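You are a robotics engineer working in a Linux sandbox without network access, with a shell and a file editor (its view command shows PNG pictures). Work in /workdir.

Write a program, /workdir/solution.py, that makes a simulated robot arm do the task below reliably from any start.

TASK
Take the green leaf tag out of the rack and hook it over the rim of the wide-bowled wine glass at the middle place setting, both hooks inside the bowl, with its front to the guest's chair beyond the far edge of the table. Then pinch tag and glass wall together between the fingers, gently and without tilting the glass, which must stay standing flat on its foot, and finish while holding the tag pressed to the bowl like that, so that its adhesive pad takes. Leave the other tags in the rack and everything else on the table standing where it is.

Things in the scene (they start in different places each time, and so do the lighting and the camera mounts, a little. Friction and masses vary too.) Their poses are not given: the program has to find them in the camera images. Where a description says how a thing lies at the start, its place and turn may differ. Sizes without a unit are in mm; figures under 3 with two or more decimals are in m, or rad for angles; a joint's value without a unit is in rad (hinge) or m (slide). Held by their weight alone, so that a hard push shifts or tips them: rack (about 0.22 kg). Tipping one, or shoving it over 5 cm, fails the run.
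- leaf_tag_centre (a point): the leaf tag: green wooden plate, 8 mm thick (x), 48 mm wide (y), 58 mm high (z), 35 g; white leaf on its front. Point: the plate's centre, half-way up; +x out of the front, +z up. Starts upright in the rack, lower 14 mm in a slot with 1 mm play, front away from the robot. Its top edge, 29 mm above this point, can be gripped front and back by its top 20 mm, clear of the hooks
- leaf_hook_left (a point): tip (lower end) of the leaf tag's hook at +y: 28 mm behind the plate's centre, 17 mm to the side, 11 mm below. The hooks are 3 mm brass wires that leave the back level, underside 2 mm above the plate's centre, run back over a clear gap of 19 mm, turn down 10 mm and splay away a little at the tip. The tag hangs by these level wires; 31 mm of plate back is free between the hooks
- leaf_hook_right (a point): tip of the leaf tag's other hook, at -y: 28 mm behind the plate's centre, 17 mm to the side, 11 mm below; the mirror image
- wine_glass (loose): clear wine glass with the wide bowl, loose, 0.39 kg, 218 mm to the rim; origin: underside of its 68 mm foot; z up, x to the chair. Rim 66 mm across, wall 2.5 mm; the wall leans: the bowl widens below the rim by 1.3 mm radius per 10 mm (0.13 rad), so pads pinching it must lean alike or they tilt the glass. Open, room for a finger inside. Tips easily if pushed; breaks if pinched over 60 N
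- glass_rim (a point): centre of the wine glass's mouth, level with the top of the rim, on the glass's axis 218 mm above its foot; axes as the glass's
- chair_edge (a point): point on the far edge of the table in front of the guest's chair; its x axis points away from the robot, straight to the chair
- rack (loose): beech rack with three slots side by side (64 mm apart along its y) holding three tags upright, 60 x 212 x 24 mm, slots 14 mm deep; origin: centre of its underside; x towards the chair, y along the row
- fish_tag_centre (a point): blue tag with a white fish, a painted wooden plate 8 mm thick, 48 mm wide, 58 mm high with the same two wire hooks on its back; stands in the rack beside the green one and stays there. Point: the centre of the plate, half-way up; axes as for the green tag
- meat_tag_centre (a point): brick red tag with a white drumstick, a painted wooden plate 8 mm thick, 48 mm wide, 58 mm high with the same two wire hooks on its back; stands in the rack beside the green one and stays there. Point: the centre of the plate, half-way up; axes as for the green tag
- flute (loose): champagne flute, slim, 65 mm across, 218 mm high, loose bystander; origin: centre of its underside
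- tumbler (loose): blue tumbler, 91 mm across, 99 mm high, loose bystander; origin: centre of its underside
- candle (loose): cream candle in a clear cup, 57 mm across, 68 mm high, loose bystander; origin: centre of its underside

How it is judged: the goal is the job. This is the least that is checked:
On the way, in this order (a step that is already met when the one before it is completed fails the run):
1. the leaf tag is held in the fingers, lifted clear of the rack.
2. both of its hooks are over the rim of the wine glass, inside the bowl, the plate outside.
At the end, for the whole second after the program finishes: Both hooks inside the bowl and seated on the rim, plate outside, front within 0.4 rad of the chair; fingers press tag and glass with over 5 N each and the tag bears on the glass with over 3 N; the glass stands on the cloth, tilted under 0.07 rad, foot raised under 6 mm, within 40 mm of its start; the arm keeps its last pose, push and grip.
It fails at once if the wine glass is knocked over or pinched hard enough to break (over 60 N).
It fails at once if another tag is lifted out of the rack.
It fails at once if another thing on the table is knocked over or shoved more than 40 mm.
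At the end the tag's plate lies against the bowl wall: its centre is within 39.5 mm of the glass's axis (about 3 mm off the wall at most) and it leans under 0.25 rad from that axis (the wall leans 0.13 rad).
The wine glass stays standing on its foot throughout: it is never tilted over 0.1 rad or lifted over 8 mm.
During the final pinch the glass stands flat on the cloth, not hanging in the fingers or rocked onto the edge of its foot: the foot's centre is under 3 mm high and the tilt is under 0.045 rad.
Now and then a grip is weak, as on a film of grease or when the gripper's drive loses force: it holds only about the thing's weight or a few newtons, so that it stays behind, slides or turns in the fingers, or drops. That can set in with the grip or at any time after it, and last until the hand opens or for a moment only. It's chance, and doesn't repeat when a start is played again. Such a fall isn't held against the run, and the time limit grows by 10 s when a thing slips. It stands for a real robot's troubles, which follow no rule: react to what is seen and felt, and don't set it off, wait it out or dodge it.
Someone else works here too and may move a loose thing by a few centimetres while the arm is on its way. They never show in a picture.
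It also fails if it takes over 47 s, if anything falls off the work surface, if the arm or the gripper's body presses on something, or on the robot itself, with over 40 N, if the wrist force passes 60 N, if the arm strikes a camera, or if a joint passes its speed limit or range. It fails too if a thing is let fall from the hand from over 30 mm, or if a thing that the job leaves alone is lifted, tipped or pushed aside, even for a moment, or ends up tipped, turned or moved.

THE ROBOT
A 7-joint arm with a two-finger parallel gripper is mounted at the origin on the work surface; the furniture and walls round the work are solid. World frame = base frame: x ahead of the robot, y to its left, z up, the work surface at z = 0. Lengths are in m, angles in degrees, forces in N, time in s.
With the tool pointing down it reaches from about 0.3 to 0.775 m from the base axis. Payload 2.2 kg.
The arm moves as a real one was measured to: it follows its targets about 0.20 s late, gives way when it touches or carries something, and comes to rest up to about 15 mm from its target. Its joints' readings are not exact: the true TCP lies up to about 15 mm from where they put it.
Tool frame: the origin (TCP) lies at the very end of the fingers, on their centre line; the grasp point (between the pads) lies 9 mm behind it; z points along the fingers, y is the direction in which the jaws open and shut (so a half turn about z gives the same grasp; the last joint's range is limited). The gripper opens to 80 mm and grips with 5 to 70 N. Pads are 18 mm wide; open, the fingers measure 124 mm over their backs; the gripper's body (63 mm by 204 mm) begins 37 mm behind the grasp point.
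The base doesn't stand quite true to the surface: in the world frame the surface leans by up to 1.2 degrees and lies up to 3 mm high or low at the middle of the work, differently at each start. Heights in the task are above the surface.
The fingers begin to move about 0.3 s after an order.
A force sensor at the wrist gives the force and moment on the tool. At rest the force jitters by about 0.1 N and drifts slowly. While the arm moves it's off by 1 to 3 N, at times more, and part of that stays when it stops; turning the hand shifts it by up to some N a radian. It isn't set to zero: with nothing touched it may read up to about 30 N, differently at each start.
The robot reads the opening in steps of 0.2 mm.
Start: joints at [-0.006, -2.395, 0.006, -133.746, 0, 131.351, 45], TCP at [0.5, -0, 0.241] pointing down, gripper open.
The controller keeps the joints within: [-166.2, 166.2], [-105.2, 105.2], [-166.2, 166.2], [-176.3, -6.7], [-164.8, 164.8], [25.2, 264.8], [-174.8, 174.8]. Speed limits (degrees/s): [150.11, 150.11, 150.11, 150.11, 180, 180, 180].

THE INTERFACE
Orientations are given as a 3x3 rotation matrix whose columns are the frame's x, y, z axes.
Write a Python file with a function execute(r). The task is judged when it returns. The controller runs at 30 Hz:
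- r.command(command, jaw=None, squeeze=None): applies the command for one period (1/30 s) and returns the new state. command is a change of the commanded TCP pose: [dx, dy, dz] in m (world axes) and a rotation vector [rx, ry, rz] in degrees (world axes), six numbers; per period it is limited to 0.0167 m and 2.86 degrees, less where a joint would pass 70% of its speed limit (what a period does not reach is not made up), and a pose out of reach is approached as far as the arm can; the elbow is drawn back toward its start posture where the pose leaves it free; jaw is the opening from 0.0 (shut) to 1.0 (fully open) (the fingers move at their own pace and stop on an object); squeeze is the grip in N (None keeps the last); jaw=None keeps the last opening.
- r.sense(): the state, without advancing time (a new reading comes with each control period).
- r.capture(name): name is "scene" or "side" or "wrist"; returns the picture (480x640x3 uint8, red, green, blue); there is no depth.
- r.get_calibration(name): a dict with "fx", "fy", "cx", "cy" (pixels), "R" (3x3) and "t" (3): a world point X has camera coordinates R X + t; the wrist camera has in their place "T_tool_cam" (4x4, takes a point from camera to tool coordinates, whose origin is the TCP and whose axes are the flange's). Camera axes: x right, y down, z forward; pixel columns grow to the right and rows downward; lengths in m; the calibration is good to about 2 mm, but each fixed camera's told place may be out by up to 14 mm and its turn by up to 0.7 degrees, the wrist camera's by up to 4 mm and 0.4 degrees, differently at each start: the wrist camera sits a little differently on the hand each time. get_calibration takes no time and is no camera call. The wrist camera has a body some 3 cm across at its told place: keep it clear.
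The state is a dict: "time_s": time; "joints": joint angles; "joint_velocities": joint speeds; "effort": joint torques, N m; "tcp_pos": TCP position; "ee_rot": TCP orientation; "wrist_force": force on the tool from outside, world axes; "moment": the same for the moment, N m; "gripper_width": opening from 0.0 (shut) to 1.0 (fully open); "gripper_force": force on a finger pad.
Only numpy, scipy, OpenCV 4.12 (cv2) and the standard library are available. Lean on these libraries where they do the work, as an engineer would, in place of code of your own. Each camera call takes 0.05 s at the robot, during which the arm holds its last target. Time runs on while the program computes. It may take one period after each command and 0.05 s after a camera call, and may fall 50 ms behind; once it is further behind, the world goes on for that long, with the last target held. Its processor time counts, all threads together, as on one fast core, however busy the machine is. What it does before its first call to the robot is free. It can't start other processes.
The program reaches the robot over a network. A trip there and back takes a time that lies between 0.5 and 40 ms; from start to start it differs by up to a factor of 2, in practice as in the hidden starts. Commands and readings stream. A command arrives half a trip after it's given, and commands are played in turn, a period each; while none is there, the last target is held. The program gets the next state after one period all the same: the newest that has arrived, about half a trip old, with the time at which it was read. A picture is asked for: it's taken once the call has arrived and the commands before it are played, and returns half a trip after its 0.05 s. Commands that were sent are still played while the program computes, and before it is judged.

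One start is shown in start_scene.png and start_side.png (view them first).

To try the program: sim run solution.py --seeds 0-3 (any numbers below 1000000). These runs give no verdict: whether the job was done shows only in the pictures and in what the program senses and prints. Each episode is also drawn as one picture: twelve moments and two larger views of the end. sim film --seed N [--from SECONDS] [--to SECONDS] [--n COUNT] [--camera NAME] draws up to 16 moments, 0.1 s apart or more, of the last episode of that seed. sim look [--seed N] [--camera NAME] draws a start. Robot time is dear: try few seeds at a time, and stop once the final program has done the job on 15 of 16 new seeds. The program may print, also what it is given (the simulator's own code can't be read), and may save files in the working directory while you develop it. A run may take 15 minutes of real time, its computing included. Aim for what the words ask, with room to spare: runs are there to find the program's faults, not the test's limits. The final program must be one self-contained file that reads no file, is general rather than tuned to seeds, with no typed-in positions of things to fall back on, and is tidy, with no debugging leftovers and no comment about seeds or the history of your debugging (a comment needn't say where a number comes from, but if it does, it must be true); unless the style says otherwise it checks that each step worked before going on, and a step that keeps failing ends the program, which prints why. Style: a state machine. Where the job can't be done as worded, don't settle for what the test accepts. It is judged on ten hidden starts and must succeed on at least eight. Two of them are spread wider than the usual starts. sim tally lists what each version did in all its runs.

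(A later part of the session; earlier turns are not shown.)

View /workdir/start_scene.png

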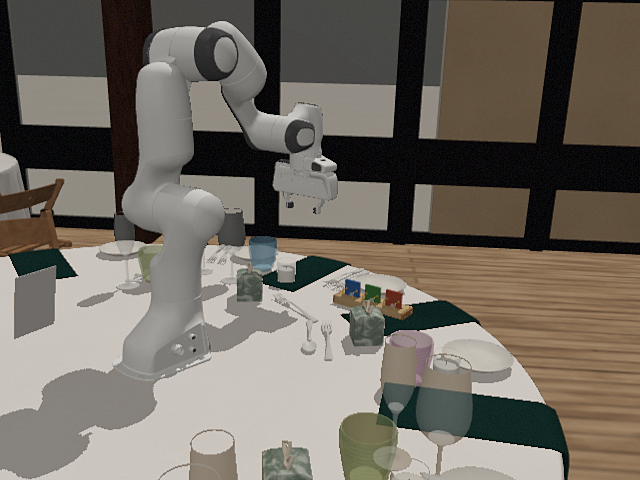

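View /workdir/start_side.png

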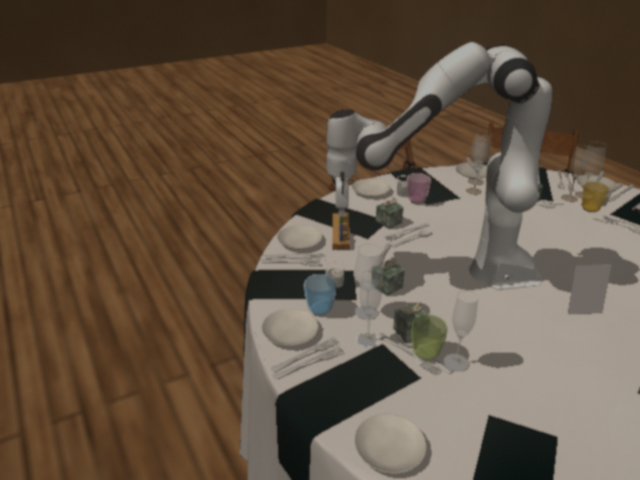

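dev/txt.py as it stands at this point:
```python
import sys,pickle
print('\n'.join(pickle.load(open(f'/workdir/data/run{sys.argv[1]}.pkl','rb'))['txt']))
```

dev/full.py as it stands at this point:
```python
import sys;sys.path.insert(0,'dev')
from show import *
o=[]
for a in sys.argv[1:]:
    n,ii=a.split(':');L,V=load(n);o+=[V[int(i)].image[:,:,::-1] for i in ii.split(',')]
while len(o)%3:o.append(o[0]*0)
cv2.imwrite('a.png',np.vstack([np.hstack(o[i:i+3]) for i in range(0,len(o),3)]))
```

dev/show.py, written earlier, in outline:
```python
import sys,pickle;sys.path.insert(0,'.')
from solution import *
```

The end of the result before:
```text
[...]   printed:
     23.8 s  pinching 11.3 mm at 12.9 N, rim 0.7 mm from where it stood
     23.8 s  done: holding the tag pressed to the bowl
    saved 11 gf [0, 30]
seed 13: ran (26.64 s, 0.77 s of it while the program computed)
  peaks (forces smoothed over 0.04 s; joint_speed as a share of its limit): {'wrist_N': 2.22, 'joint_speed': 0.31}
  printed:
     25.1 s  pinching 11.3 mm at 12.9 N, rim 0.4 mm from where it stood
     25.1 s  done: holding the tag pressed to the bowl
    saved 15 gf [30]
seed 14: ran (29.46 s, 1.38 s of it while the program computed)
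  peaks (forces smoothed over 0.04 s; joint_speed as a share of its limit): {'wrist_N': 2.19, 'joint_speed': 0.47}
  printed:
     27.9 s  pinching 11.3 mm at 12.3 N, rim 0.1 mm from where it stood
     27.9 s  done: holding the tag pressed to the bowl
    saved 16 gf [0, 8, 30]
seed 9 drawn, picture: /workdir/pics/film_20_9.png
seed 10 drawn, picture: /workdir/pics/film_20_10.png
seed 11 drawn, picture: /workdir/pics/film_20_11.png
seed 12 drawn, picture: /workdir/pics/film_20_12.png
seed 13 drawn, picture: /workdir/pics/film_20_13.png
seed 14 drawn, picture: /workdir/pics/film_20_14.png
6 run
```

```bash
cd /workdir; python3 dev/txt.py 12 | grep -v ' rim \['|head -24; python3 dev/txt.py 14 | awk '!/ rim \[/ || $NF>0.6' | cut -c1-70; python3 dev/txt.py 16 | awk '!/ rim \[/ || $NF>0.6' | cut -c1-70| head -40; python3 dev/full.py 12:4,5 14:0,1,2,3 16:0,1,2
```

View /workdir/a.png

```text
0 2.1 find_glass err [-0.3 -0.4 -0.3  0.  -0.1  0.1] F [ -7.7  -4.9 -11.6] w 80.0 gf 0.0
1 3.4 find_glass err [ 0.1 -0.3 -0.3 -0.   0.1 -0. ] F [ -8.   -5.1 -11.9] w 80.0 gf 0.0
2 4.0 find_tag err [ 0.1 -0.3 -0.3 -0.   0.1 -0. ] F [ -7.6  -5.4 -11.7] w 80.0 gf 0.0
     tag [ 443.2 -352.6   40.9] [-0.1 -0.5 -5.6] 0.30
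3 5.4 find_tag err [-0.4  1.3 -0.4  0.  -0.  -0.1] F [ -6.8  -5.4 -10.9] w 80.0 gf 0.0
     tag [ 439.8 -345.5   36.4] [ 0.  -0.8 -2.2] 0.94
4 8.8 inspect_tag err [ 1.6  1.   0.9  0.  -0.1 -0. ] F [ -8.2  -5.1 -11.7] w 28.0 gf 0.0
     tag [ 438.8 -325.7   42.7] [-0.9 -0.1 -0.5] 0.60
5 10.4 grasp err [ 1.2  0.5  0.6  0.1 -0.2  0.1] F [ -8.6  -5.5 -11.6] w 28.0 gf 0.0
     tag [ 442.  -323.9   43. ] [-0.9 -0.8 -0.5] 0.31
>>>> grasp: the tag has moved
6 11.9 inspect_tag err [-0.5  0.1  1.  -0.1 -0.1  0.1] F [ -8.4  -6.  -11.2] w 28.0 gf 0.0
     tag [ 439.9 -330.    45.4] [-1.4 -0.2 -0.4] 0.77
7 13.4 grasp err [ 0.9  0.   0.6 -0.  -0.  -0. ] F [ -9.   -5.9 -11.7] w 28.0 gf 0.0
     tag [ 442.  -327.6   45.6] [-1.5 -1.7 -1.4] 0.33
>>>> grasp: the tag has moved
8 14.8 inspect_tag err [-0.6  0.7  0.8 -0.1  0.   0.2] F [ -8.7  -5.8 -11.5] w 28.0 gf 0.0
     tag [ 439.3 -330.    45. ] [-1.3 -0.  -0.3] 0.78
9 16.3 grasp err [ 0.3 -0.6  0.7 -0.  -0.  -0. ] F [ -8.6  -5.8 -11.3] w 28.0 gf 0.0
     tag [ 441.4 -327.6   45.6] [-1.4 -1.2 -2.7] 0.35
>>>> grasp: the tag has moved
10 17.8 inspect_tag err [-0.4  0.9  1.1 -0.1  0.   0.2] F [ -8.6  -5.5 -10.9] w 28.0 gf 0.0
     tag [ 439.9 -330.4   45.5] [-1.6 -0.3 -0.2] 0.77
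11 19.3 grasp err [ 0.2 -0.7  0.6 -0.1 -0.  -0. ] F [ -8.3  -5.6 -11.4] w 28.0 gf 0.0
0 2.1 find_glass err [-0.3 -0.6 -0.4  0.  -0.1  0.1] F [-11.6   7.3  -
1 3.4 find_glass err [ 0.1 -0.3 -0.4 -0.   0.1 -0. ] F [-11.4   7.2  -
     rim [497.1 122.3 205.5] 0.74
     rim [499.7 151.3 210.4] 0.68
2 5.3 find_glass err [ 0.5 -0.1 -0.6 -0.1 -0.1  0. ] F [-11.4   7.2  -
     rim [474.2 119.3 218.7] 0.72
     rim [497.1 122.3 205.6] 0.74
3 7.1 find_glass err [ 0.8 -2.  -0.  -0.  -0.1 -0.2] F [-11.9   7.7  -
     rim [468.7 153.9 198.9] 0.82
     rim [474.2 119.3 218.7] 0.72
     rim [344.3 301.9 185.6] 0.72
4 9.0 find_glass err [ 0.2 -1.5 -1.4 -0.1  0.1 -0.1] F [-11.7   6.8  -
     rim [369.7 348.  192.6] 0.68
     rim [468.6 153.9 198.8] 0.82
     rim [418.8 392.7 207.3] 0.68
     rim [348.6 326.3 194.3] 0.62
5 9.6 find_tag err [ 0.3 -1.8 -1.  -0.1  0.1 -0.1] F [-11.9   7.   -8.
     tag None
6 11.5 find_tag err [ 0.2  2.  -0.2  0.   0.  -0.1] F [-11.6   7.9  -8
     tag [ 438.7 -293.9   38.3] [ -0.1  -2.  -22.2] 0.98
7 15.2 inspect_tag err [ 1.1  0.5  1.4  0.  -0.  -0.1] F [-11.6   7.4 
     tag [ 438.6 -282.1   39.1] [ -1.4  -1.7 -18.9] 0.80
8 16.4 grasp err [ 1.3 -0.1  1.2  0.   0.1 -0.1] F [-10.9   7.6  -8.2]
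     tag [ 441.1 -280.7   40.6] [ -1.3  -0.9 -20.5] 0.92
9 18.5 grasp err [ 0.2 -0.5  0.6  0.1 -0.  -0.1] F [-12.    7.4  -9.4]
     tag [ 441.6 -280.6   41.7] [ -2.7  -0.7 -20.6] 0.87
     held [0.1 0.6 0.6] [-1.5  0.1 -0. ]
10 19.4 lift err [ 0.2 -0.6  0.4 -0.  -0.  -0.1] F [-11.6   7.7  -9.1]
     tag [ 441.8 -279.7   51.1] [ -2.8  -0.6 -20.6] 0.88
     held [0.1 1.4 0.2] [-1.5  0.1 -0.1]
11 23.9 aim err [ 0.7 -1.3 -0.9  0.   0.1 -0.1] F [-12.    7.5  -8.7] 
     tag [453.8 389.6 271.9] [ 0.8 -7.6 -0. ] 0.96
     held [ 0.1 -0.9  1.1] [-0.8 -0.1 -0. ]
>>>> aim: the rim is not where it was
12 25.2 refind_glass err [-0.4 -0.5 -1.2 -0.1  0.1  0.1] F [-11.6   7.
13 26.3 refind_glass err [-0.8  0.7 -0.6 -0.  -0.   0.1] F [-12.    6.
     rim [417.  397.7 218. ] 0.65
     rim [417.5 396.2 218.2] 0.66
     rim [417.4 396.3 218. ] 0.67
     rim [417.4 396.2 218.1] 0.65
     rim [417.5 396.2 218.2] 0.66
     rim [417.5 396.1 218.4] 0.65
     rim [417.5 396.2 218.2] 0.66
     rim [416.9 396.8 220.4] 0.79
     rim [417.  397.3 219. ] 0.65
     rim [417.4 396.2 218.1] 0.68
     rim [416.9 396.8 220.4] 0.79
     rim [417.  397.4 218.9] 0.67
14 28.2 aim err [ 0.6 -0.6 -0.1 -0.1 -0.   0. ] F [-12.    7.6  -9. ] 
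     tag [453.2 395.9 285.1] [-0.2 -7.5  0. ] 0.94
     held [ 0.1 -0.9  1.2] [-0.9 -0.2 -0. ]
     rim [415.7 397.5 219.3] 0.68
     rim [415.7 397.5 219.3] 0.65
     rim [415.7 397.4 219.5] 0.66
15 29.4 hook err [ 0.5 -0.1  0.6 -0.  -0.1  0. ] F [-12.2   7.4  -9. ]
     tag [457.1 397.4 260.1] [ 0.3 -7.6  0.1] 0.96
     held [ 0.1 -0.9  1.1] [-0.6 -0.2  0. ]
16 30.6 hook err [ 0.2  0.3  0.3  0.1  0.  -0.1] F [-11.6   7.7  -9. ]
     tag [455.6 399.  234.9] [-0.  -7.5 -0. ] 0.96
     held [ 0.1 -0.9  1.2] [-0.7 -0.3  0.1]
17 31.7 hook err [-0.1  0.1  0.   0.   0.1 -0. ] F [-11.8   7.3  -8.9]
     tag [453.4 396.4 219.5] [-0.  -7.4  0. ] 0.96
     held [ 0.1 -1.   1.2] [-0.7 -0.3  0.1]
18 34.6 check_hanging err [ 1.9 -1.3 -0.1  0.8 -0.6  0.3] F [-11.7   8
     rim [414.3 399.5 218.2] 0.68
     tag [456.3 399.8 216.6] [-2.3  1.3 -2.9] 0.90
19 36.3 pinch err [0.2 1.6 0.1 0.7 0.  0. ] F [-11.8   7.5  -8.7] w 28
20 38.1 check_pinch err [ 0.5  0.9  0.6  0.3 -0.   0.1] F [-12.1   7.7
21 39.3 check_pinch err [ 0.1  0.6  0.5  0.1 -0.1  0.1] F [-11.9   8.7
     rim [413.4 400.1 217.7] 0.84
>>>> pinching 11.3 mm at 12.3 N, rim 0.6 mm from where it stood
>>>> done: holding the tag pressed to the bowl
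0 2.1 find_glass err [-0.5 -0.7 -0.5  0.  -0.1  0.1] F [ 9.4  7.8 -4.4
1 3.4 find_glass err [ 0.1 -0.4 -0.4 -0.   0.1 -0. ] F [ 9.5  7.6 -4.4
     rim [557.9 191.9 203.3] 0.65
     rim [559.6 113.1 224.4] 0.73
     rim [560.8 114.5 227.3] 0.61
     rim [560.5 114.5 226.8] 0.61
     rim [559.6 220.6 206.1] 0.72
     rim [560.6 114.5 227. ] 0.61
     rim [559.5 113.2 224.2] 0.72
     rim [559.6 113.1 224.4] 0.72
2 4.3 find_tag err [ 0.1 -0.4 -0.4 -0.   0.1 -0. ] F [ 9.6  7.4 -4.1] 
     tag [ 485.3 -203.8   36.9] [0.1 0.9 6.8] 0.46
3 5.7 find_tag err [-0.1  2.  -0.1 -0.  -0.  -0.1] F [10.2  7.6 -4. ] 
     tag [ 483.9 -193.4   38.1] [0.  0.  8.9] 0.47
4 7.0 find_tag err [ 1.8  4.1 -1.2  0.   0.1  0.2] F [ 9.6  7.9 -4.8] 
     tag [ 478.3 -188.6   31.8] [-0.1  2.5 11.9] 0.75
5 10.3 inspect_tag err [ 1.1  1.5  1.7  0.1 -0.2  0.1] F [ 9.9  7.5 -4
     tag [ 479.6 -180.8   37.7] [-0.5 -0.  10.2] 0.83
6 11.5 grasp err [ 1.1  0.2  1.   0.   0.  -0.1] F [ 9.7  7.3 -4.1] w 
     tag [ 484.7 -177.5   39.8] [-0.5 -0.1 11. ] 0.91
7 13.7 grasp err [ 0.1 -0.1  0.3  0.1 -0.  -0. ] F [ 9.2  7.9 -4.7] w 
     tag [ 485.7 -181.1   43.5] [-2.2 -0.2 11. ] 0.67
     tag [ 485.8 -182.1   44.1] [-2.8 -0.3 10.9] 0.66
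     tag [ 485.6 -180.3   43.1] [-1.6 -0.1 11.1] 0.68
     tag [ 485.8 -181.5   43.7] [-2.5 -0.3 11. ] 0.67
     tag [ 485.6 -180.    42.9] [-1.5 -0.1 11.1] 0.68
     tag [ 485.7 -180.7   43.3] [-2.  -0.2 11.1] 0.68
     held [ 0.3 -2.5  2.8] [-1.1  0.1  0.1]
8 14.7 lift err [ 0.2 -0.8  0.2 -0.  -0.  -0.1] F [ 9.7  7.3 -4.8] w 7
     tag [ 485.7 -180.    52.6] [-1.5 -0.1 11.1] 0.86
     held [ 0.4 -1.9  2.6] [-1.   0.1  0.1]
9 18.2 aim err [ 0.1 -2.5 -0.   0.  -0.  -0.2] F [ 9.9  7.7 -4.7] w 7.
     tag [595.6 110.6 291.8] [-0.7 -7.4 -0.3] 0.84
     held [ 0.3 -2.6  2.7] [-1.7  0.1  0. ]
     rim [554.8 121.2 220.5] 0.65
10 19.4 hook err [ 0.2 -0.3  0.5  0.  -0.  -0. ] F [ 9.7  7.7 -4.2] w 
     rim [555.4 120.7 222. ] 0.66
     tag [595.8 120.2 261.8] [-0.3 -7.4 -0.2] 0.84
     held [ 0.3 -3.4  3.1] [-2.   0.2 -0.1]
11 20.7 hook err [ 0.3 -0.1  0.3  0.1 -0.   0.1] F [ 9.7  7.9 -4.6] w
```

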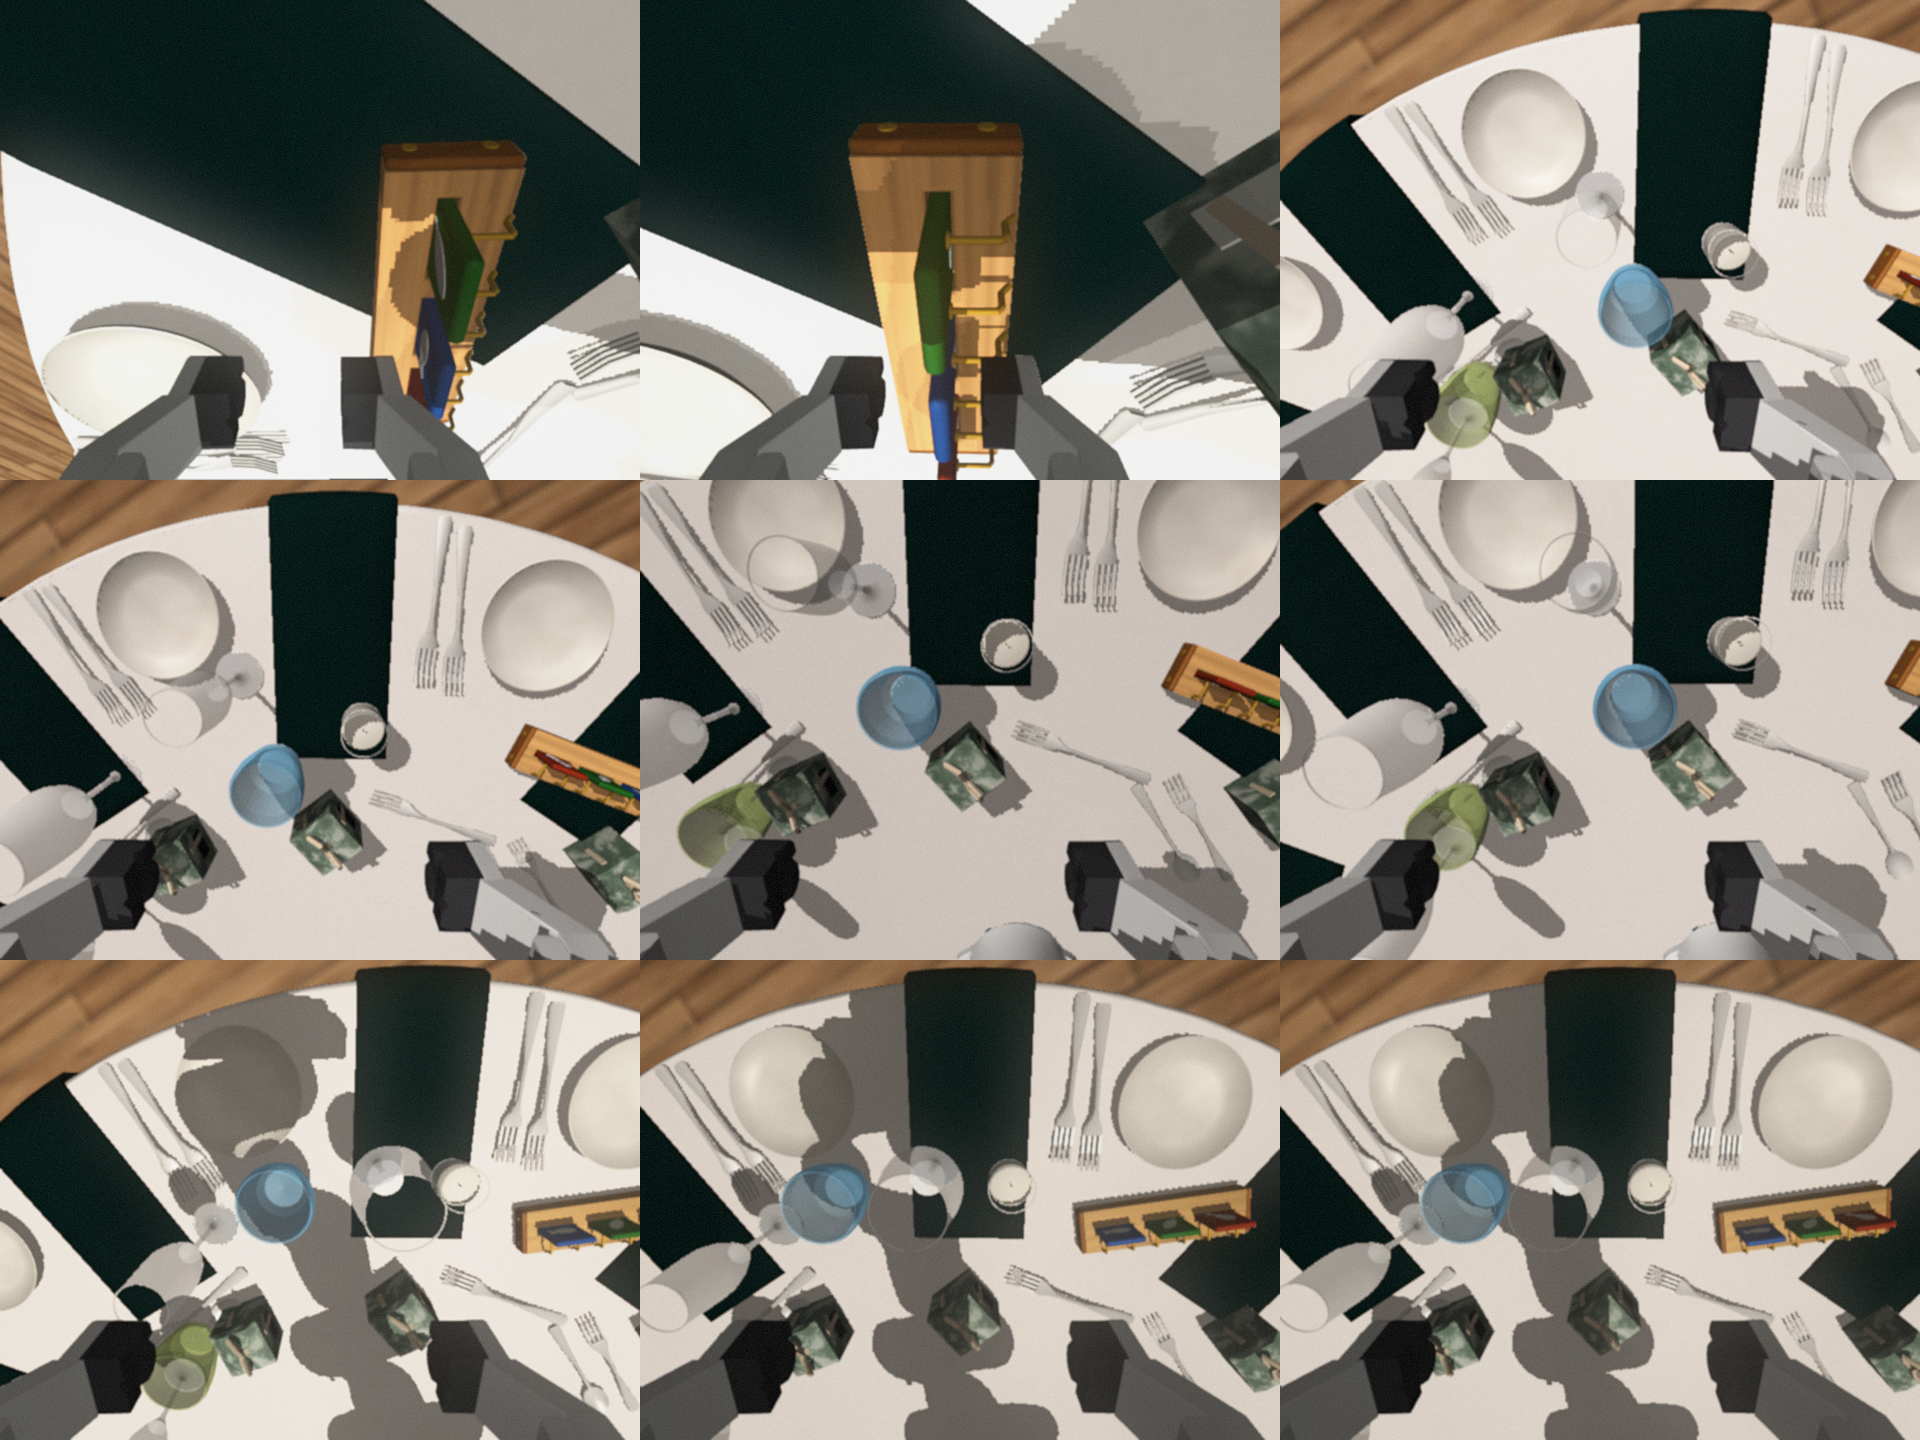

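```bash
cd /workdir; cat > dev/t5.py <<'E'
import sys;sys.path.insert(0,'dev')
from show import *
np.set_printoptions(precision=1,suppress=True,linewidth=200)
o=[]
for n,i,c in((12,4,(455,265)),(12,5,(295,280)),(16,3,None),(16,7,(290,350)),(16,9,(290,350)),(1,1,(580,175))):
    L,V=load(n);v=V[i]
    if c is None:c=green_outlines(v,.22)[0].mean(0).astype(int)
    x,y=min(c[0]-50,540),c[1]-110
    e,p=v.greenness;z=lambda I:cv2.resize(I[y:y+220,x:x+100],None,fx=3,fy=3,interpolation=cv2.INTER_NEAREST)
    o.append(np.vstack([z(((v.image[:,:,::-1]/255)**.6*255).astype('u1')),z(cv2.applyColorMap(np.clip((p+.2)*320,0,255).astype('u1'),cv2.COLORMAP_JET))]))
    if n==12:print(v.image[c[1]-70:c[1]+70:14,c[0]-4].tolist(),p[c[1]-70:c[1]+70:14,c[0]-4].round(2).tolist())
cv2.imwrite('a.png',np.hstack(o))
L,V=load(14)
for d in L['views'][11:]:print(d['s']['joints'])
E
python3 dev/t5.py
```

View /workdir/a.png

```text
[[129, 90, 49], [31, 41, 13], [36, 45, 16], [30, 38, 8], [35, 39, 15], [29, 39, 17], [32, 41, 23], [30, 39, 15], [30, 36, 18], [33, 42, 19]] [-0.550000011920929, 0.17000000178813934, 0.14000000059604645, 0.03999999910593033, 0.05999999865889549, 0.10999999940395355, 0.15000000596046448, 0.1599999964237213, 0.12999999523162842, 0.18000000715255737]
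[[41, 52, 27], [41, 49, 17], [47, 53, 26], [47, 53, 22], [51, 54, 24], [57, 77, 36], [56, 73, 26], [60, 80, 37], [61, 78, 36], [61, 78, 34]] [0.12999999523162842, 0.09000000357627869, 0.05000000074505806, 0.05999999865889549, 0.029999999329447746, 0.1899999976158142, 0.17000000178813934, 0.17000000178813934, 0.17000000178813934, 0.17000000178813934]
[  13.7    3.9   26.1 -124.6    9.   143.2  167. ]
[  18.1   -4.7   24.2 -127.2   11.5  137.6  169. ]
[  20.6    3.5   18.4 -117.9    8.1  135.7  167.6]
[  26.4    3.4   13.8 -122.5    8.8  140.4  168. ]
[  30.1    5.8   10.1 -123.4    9.4  143.8  167.2]
[  33.     8.     7.6 -124.5    9.8  146.9  167. ]
[  34.2    9.     6.4 -125.7   10.6  149.   166.1]
[  79.4   14.   -38.1 -119.6    5.5  137.1  173.6]
[  81.    18.2  -39.7 -119.1   10.7  138.8  170.2]
[  82.2   18.3  -40.9 -119.1   10.7  138.5  170.2]
[  82.9   18.3  -41.8 -119.4   10.7  138.4  170. ]
```

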